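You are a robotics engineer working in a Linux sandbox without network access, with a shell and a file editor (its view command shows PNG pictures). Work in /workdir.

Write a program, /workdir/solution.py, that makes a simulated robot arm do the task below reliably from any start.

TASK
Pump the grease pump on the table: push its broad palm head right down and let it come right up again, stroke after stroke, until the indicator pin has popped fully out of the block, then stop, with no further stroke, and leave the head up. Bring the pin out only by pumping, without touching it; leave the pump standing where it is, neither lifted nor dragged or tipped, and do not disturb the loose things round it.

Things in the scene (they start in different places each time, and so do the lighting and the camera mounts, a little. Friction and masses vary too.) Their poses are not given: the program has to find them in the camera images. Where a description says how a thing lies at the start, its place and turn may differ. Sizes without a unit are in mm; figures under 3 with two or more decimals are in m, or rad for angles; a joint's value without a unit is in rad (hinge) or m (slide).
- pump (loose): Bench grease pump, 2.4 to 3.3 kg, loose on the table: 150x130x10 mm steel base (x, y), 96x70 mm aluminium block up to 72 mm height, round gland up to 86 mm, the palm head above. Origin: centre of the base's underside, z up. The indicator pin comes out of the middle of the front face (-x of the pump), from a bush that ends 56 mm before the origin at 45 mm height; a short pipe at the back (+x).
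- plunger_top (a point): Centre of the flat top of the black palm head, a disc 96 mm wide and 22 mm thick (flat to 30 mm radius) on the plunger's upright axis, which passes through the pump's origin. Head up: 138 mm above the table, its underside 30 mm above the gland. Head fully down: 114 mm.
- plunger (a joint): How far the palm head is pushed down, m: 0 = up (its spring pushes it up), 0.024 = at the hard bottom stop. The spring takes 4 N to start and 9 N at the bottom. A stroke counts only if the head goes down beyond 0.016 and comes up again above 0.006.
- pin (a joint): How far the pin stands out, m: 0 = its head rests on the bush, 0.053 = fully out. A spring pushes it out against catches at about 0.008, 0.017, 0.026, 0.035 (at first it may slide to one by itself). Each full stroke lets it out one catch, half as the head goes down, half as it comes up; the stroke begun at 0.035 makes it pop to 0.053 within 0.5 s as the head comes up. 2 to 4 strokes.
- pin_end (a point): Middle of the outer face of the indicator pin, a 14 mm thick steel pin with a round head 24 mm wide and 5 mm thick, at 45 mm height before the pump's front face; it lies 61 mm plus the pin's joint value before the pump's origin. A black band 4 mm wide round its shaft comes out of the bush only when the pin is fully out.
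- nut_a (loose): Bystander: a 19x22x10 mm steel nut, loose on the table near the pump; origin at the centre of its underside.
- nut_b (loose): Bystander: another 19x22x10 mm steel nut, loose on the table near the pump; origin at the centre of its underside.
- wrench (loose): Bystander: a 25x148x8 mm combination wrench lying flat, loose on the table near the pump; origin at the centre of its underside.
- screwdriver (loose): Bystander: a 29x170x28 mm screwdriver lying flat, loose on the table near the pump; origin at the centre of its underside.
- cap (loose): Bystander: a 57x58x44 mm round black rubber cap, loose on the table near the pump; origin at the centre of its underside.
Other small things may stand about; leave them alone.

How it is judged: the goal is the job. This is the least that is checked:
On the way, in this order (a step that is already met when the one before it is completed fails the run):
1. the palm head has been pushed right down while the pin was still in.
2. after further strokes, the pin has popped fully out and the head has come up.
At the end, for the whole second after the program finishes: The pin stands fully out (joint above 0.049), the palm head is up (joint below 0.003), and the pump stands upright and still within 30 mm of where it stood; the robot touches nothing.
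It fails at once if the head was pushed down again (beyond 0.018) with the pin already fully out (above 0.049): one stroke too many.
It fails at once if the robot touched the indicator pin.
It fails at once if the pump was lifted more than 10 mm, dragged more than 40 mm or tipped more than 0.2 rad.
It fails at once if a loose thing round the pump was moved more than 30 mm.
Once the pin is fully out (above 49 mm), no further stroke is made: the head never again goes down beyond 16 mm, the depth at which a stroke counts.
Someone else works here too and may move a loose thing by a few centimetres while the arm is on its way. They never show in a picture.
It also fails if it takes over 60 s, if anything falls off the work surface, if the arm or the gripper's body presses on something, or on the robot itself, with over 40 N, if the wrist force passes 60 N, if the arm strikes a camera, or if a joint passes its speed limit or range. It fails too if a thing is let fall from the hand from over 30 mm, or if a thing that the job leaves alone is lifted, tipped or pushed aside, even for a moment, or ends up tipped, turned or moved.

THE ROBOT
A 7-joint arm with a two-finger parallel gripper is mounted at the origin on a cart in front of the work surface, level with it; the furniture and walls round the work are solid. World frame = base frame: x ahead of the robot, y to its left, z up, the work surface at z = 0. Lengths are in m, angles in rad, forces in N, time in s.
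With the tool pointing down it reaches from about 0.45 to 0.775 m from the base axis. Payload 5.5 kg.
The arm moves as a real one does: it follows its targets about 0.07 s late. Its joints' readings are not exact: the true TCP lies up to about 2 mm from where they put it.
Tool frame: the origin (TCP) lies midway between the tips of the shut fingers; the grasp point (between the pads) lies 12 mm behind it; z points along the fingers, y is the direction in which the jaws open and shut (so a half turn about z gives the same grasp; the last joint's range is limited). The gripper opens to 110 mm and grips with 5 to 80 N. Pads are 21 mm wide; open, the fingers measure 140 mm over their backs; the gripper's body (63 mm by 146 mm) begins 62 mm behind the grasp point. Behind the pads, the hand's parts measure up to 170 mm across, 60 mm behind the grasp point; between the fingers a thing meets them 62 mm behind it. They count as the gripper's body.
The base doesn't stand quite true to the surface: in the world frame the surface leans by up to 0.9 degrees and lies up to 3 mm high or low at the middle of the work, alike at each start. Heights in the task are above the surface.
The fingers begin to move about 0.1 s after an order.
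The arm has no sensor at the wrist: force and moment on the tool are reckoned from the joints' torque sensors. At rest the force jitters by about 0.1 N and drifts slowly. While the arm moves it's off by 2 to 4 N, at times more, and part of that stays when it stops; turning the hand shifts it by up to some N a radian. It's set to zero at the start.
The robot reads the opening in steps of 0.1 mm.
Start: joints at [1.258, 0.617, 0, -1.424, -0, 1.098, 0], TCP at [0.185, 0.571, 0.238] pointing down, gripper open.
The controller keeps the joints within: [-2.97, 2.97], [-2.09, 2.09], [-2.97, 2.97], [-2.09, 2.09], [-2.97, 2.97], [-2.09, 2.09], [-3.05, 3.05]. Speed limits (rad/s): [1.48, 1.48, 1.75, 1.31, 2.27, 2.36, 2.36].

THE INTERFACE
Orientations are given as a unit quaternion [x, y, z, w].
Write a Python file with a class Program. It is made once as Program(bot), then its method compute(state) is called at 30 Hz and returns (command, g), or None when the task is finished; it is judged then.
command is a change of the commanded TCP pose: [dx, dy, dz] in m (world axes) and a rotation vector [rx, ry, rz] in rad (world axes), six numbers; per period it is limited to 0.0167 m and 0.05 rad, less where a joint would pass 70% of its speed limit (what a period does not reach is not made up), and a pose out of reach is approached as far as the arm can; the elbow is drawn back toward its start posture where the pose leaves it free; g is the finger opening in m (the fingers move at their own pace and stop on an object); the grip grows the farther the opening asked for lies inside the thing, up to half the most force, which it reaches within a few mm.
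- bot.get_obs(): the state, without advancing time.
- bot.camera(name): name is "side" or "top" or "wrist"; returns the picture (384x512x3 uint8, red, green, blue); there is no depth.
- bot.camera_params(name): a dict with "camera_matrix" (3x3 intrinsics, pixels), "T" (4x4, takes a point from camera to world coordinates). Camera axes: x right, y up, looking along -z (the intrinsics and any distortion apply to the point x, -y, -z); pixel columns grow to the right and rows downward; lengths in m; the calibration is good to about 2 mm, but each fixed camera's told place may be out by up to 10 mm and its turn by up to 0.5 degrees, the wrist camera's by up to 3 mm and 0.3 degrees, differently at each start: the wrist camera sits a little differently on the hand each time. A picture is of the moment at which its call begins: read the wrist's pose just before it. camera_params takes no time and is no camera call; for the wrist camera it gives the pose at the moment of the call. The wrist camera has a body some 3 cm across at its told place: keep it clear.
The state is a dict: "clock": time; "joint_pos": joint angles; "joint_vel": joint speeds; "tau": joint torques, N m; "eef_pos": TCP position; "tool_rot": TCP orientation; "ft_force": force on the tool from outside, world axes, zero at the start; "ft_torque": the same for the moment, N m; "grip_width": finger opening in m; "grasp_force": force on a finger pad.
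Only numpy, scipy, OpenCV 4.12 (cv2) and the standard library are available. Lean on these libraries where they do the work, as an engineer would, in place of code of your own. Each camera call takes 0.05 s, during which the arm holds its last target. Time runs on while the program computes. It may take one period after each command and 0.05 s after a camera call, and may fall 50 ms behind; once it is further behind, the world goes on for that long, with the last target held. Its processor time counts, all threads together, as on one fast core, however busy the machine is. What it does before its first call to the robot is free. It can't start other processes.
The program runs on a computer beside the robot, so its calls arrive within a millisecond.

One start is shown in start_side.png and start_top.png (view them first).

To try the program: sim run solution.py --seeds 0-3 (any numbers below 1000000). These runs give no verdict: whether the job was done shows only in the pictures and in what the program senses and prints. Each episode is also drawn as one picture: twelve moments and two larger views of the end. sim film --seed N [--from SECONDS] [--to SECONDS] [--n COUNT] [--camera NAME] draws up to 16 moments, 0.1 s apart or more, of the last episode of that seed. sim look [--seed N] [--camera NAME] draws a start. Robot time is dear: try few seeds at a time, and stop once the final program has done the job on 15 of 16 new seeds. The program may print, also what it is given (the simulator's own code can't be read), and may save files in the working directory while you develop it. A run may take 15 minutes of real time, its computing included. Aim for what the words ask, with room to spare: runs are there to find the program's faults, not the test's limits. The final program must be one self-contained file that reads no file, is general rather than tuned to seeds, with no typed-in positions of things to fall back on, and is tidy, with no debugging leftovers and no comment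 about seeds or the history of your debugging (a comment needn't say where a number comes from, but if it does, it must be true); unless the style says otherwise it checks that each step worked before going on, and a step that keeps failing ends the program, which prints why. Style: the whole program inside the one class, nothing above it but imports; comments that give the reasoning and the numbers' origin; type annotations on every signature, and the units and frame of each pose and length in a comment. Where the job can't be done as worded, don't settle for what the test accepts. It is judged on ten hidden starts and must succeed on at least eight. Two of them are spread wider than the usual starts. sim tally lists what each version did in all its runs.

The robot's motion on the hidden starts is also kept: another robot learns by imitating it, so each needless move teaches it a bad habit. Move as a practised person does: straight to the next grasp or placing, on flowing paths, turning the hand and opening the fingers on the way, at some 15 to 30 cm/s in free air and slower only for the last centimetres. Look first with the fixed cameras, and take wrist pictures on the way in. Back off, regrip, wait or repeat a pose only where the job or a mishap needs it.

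View /workdir/start_side.png

View /workdir/start_top.png

```bash
cd /workdir; ls -la; sim --help; sim run --help; sim look --help; sim film --help; nproc; python3 -c "import cv2,scipy,numpy;print(cv2.__version__,scipy.__version__,numpy.__version__)"
```

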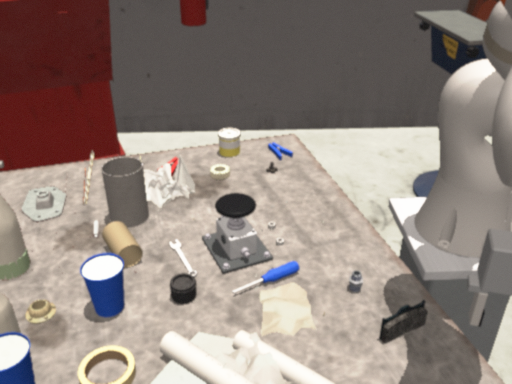

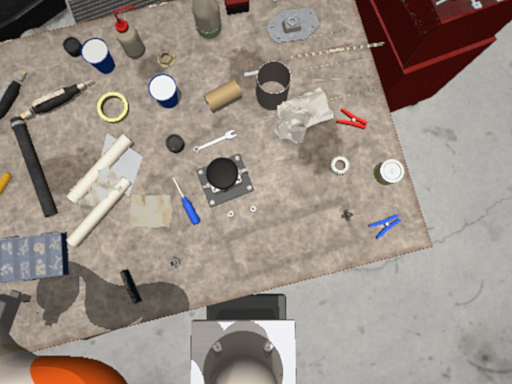

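```text
total 572
drwxr-xr-x  3 agent agent   4096 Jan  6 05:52 .
drwxr-xr-x 23 root  root    4096 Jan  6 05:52 ..
drwxr-xr-x  2 agent agent   4096 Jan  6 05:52 pics
-rw-r--r--  1 agent agent 274608 Jan  1  1970 start_side.png
-rw-r--r--  1 agent agent 294876 Jan  1  1970 start_top.png
usage: sim [-h] {run,look,film,tally} ...

positional arguments:
  {run,look,film,tally}

options:
  -h, --help            show this help message and exit
usage: sim run [-h] [--seeds SEEDS] [--film] program

positional arguments:
  program

options:
  -h, --help     show this help message and exit
  --seeds SEEDS
  --film
usage: sim look [-h] [--seed SEED] [--camera CAMERA]

options:
  -h, --help       show this help message and exit
  --seed SEED
  --camera CAMERA
usage: sim film [-h] [--seed SEED] [--from START] [--to STOP] [--n N]
                [--camera CAMERA]

options:
  -h, --help       show this help message and exit
  --seed SEED
  --from START
  --to STOP
  --n N
  --camera CAMERA
4
4.12.0 1.16.1 2.3.5
```

```bash
cd /workdir; for s in 0 1 2 3; do sim look --seed $s; done; sim look --seed 0 --camera wrist; ls pics; sim tally
```

```text
picture: /workdir/pics/look_1.png
picture: /workdir/pics/look_2.png
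picture: /workdir/pics/look_3.png
picture: /workdir/pics/look_4.png
picture: /workdir/pics/look_5.png
look_1.png
look_2.png
look_3.png
look_4.png
look_5.png
no runs yet
```

View /workdir/pics/look_1.png

View /workdir/pics/look_2.png

View /workdir/pics/look_5.png

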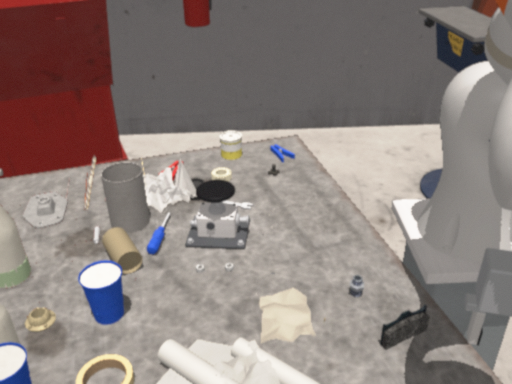

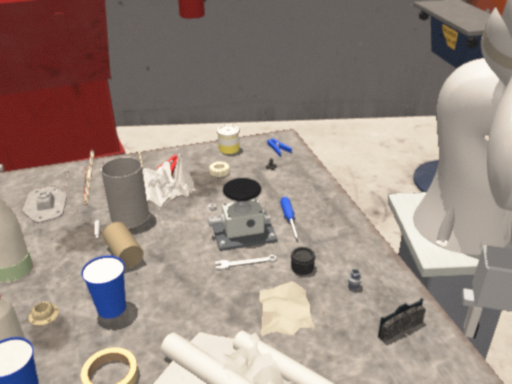

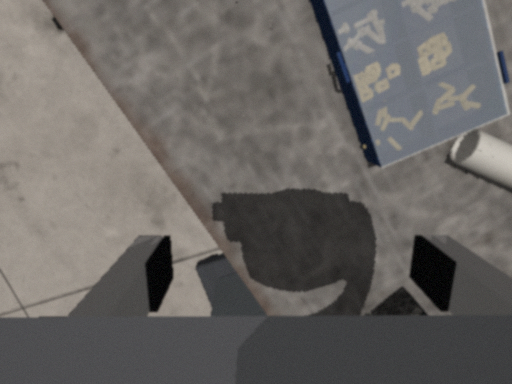

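```bash
cd /workdir; mkdir -p d; cat > probe.py <<'E'
import numpy as np, cv2, pickle, time, os
class Program:
    def __init__(s, bot):
        s.bot=bot
    def compute(s, st):
        d={'st':st}
        for c in ('side','top','wrist'):
            d[c]=(s.bot.camera(c), s.bot.camera_params(c))
        n=len([f for f in os.listdir('/workdir/d') if f.startswith('s')])
        pickle.dump(d,open(f'/workdir/d/s{n}.pkl','wb'))
        np.set_printoptions(precision=4,suppress=True)
        if n<2:
            print(st)
            for c in ('side','top','wrist'): print(c,d[c][1])
        return None
E
time sim run probe.py --seeds 0-11; ls d
```

```text
seed 0: ran (1.45 s)
  peaks (forces smoothed over 0.04 s; joint_speed as a share of its limit): {'wrist_N': 0.03, 'joint_speed': 0.0}
  printed:
    {'clock': 0.0, 'joint_pos': array([ 1.258 ,  0.6173,  0.    , -1.4244,  0.    ,  1.0983,  0.    ]), 'joint_vel': array([-0.0016, -0.0006, -0.0016,  0.0002,  0.001 ,  0.0029,  0.0003]), 'tau': array([ -0.2538, -60.6627,  -0.6752,  24.4854,  -0.6577,   0.0441,
             0.0139]), 'eef_pos': array([0.1846, 0.5709, 0.2375]), 'tool_rot': array([-0.5883,  0.8086,  0.0005,  0.0007]), 'ft_force': array([0., 0., 0.]), 'ft_torque': array([-0.0022, -0.0014, -0.0033]), 'grasp_force': 0.0, 'grip_width': 0.110522}
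    side {'camera_matrix': array([[529.6015,   0.    , 260.2792],
           [  0.    , 529.6015, 189.1224],
           [  0.    ,   0.    ,   1.    ]]), 'T': array([[-0.9989, -0.0323,  0.0347,  0.5663],
           [ 0.0466, -0.5417,  0.8393,  1.0602],
           [-0.0083,  0.84  ,  0.5426,  0.8247],
           [ 0.    ,  0.    ,  0.    ,  1.    ]])}
    top {'camera_matrix': array([[443.1061,   0.    , 248.9759],
           [  0.    , 443.1061, 189.9497],
           [  0.    ,   0.    ,   1.    ]]), 'T': array([[-0.0002,  0.9921, -0.1256,  0.3762],
           [-0.9999, -0.0019, -0.0137, -0.0456],
           [-0.0138,  0.1256,  0.992 ,  1.4128],
           [ 0.    ,  0.    ,  0.    ,  1.    ]])}
    wrist {'camera_matrix': array([[325.4079,   0.    , 255.0994],
           [  0.    , 325.4079, 191.872 ],
           [  0.    ,   0.    ,   1.    ]]), 'T': array([[ 0.9514,  0.2975,  0.0796,  0.1903],
           [-0.3079,  0.9197,  0.2435,  0.6382],
           [-0.0008, -0.2562,  0.9666,  0.3754],
           [ 0.    ,  0.    ,  0.    ,  1.    ]])}
seed 1: ran (1.45 s)
  peaks (forces smoothed over 0.04 s; joint_speed as a share of its limit): {'wrist_N': 0.03, 'joint_speed': 0.0}
  printed:
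    {'clock': 0.0, 'joint_pos': array([ 1.258 ,  0.6173,  0.    , -1.4244,  0.    ,  1.0983, -0.    ]), 'joint_vel': array([-0.0014,  0.0001,  0.0016,  0.0017,  0.0013,  0.0017,  0.0007]), 'tau': array([ -0.2518, -60.6476,  -0.668 ,  24.5034,  -0.6443,   0.0499,
             0.0136]), 'eef_pos': array([0.1846, 0.5709, 0.2375]), 'tool_rot': array([-0.5883,  0.8086,  0.0005,  0.0006]), 'ft_force': array([0., 0., 0.]), 'ft_torque': array([ 0.0033, -0.0075,  0.0022]), 'grasp_force': 0.0, 'grip_width': 0.110522}
    side {'camera_matrix': array([[529.6015,   0.    , 260.2792],
           [  0.    , 529.6015, 189.1224],
           [  0.    ,   0.    ,   1.    ]]), 'T': array([[-0.998 , -0.0396,  0.0498,  0.5839],
           [ 0.0634, -0.5527,  0.831 ,  1.0644],
           [-0.0054,  0.8325,  0.5541,  0.8485],
           [ 0.    ,  0.    ,  0.    ,  1.    ]])}
    top {'camera_matrix': array([[443.1061,   0.    , 248.9759],
           [  0.    , 443.1061, 189.9497],
           [  0.    ,   0.    ,   1.    ]]), 'T': array([[-0.0191,  0.9947, -0.1015,  0.3711],
           [-0.9997, -0.0203, -0.0114, -0.0547],
           [-0.0134,  0.1013,  0.9948,  1.405 ],
           [ 0.    ,  0.    ,  0.    ,  1.    ]])}
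    wrist {'camera_matrix': array([[325.4079,   0.    , 255.0994],
           [  0.    , 325.4079, 191.872 ],
           [  0.    ,   0.    ,   1.    ]]), 'T': array([[ 0.9514,  0.2975,  0.0796,  0.1903],
           [-0.3079,  0.9197,  0.2435,  0.6382],
           [-0.0008, -0.2562,  0.9666,  0.3754],
           [ 0.    ,  0.    ,  0.    ,  1.    ]])}
seed 2: ran (1.45 s)
  peaks (forces smoothed over 0.04 s; joint_speed as a share of its limit): {'wrist_N': 0.03, 'joint_speed': 0.0}
seed 3: ran (1.45 s)
  peaks (forces smoothed over 0.04 s; joint_speed as a share of its limit): {'wrist_N': 0.03, 'joint_speed': 0.0}
seed 4: ran (1.45 s)
  peaks (forces smoothed over 0.04 s; joint_speed as a share of its limit): {'wrist_N': 0.03, 'joint_speed': 0.0}
seed 5: ran (1.45 s)
  peaks (forces smoothed over 0.04 s; joint_speed as a share of its limit): {'wrist_N': 0.03, 'joint_speed': 0.0}
seed 6: ran (1.45 s)
  peaks (forces smoothed over 0.04 s; joint_speed as a share of its limit): {'wrist_N': 0.03, 'joint_speed': 0.0}
seed 7: ran (1.45 s)
  peaks (forces smoothed over 0.04 s; joint_speed as a share of its limit): {'wrist_N': 0.03, 'joint_speed': 0.0}
seed 8: ran (1.45 s)
  peaks (forces smoothed over 0.04 s; joint_speed as a share of its limit): {'wrist_N': 0.03, 'joint_speed': 0.0}
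seed 9: ran (1.45 s)
  peaks (forces smoothed over 0.04 s; joint_speed as a share of its limit): {'wrist_N': 0.03, 'joint_speed': 0.0}
seed 10: ran (1.45 s)
  peaks (forces smoothed over 0.04 s; joint_speed as a share of its limit): {'wrist_N': 0.03, 'joint_speed': 0.0}
seed 11: ran (1.45 s)
  peaks (forces smoothed over 0.04 s; joint_speed as a share of its limit): {'wrist_N': 0.03, 'joint_speed': 0.0}
12 run
s0.pkl
s1.pkl
s10.pkl
s11.pkl
s2.pkl
s3.pkl
s4.pkl
s5.pkl
s6.pkl
s7.pkl
s8.pkl
s9.pkl

real	0m31.473s
user	0m0.062s
sys	0m0.008s
```

```bash
cd /workdir; cat > v1.py <<'E'
import pickle,cv2,numpy as np
for cam,(x0,y0) in (('top',(160,110)),('side',(160,150))):
    t=[]
    for i in range(12):
        d=pickle.load(open(f'd/s{i}.pkl','rb'))
        im=d[cam][0][y0:y0+140,x0:x0+150,::-1]
        t.append(cv2.resize(im,None,fx=3,fy=3,interpolation=cv2.INTER_CUBIC))
    cv2.imwrite(f'm_{cam}.png',np.vstack([np.hstack(t[i:i+4]) for i in (0,4,8)]))
from scipy.spatial.transform import Rotation as R
st=d['st'];T=d['wrist'][1]['T'];Rt=R.from_quat(st['tool_rot']).as_matrix()
print(Rt.T@T[:3,:3],Rt.T@(T[:3,3]-st['eef_pos']),Rt)
E
python3 v1.py
```

View /workdir/m_top.png

View /workdir/m_side.png

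```text
[[ 2.38052670e-04 -9.66228396e-01 -2.57687077e-01]
 [-9.99999657e-01 -2.54947456e-05 -8.28209331e-04]
 [ 7.93669707e-04  2.57687185e-01 -9.66228071e-01]] [-0.06605285  0.0153119  -0.13783505] [[-3.07716414e-01 -9.51478001e-01  4.70847522e-04]
 [-9.51476883e-01  3.07716774e-01  1.45907787e-03]
 [-1.53316818e-03  9.81677456e-07 -9.99998825e-01]]
```

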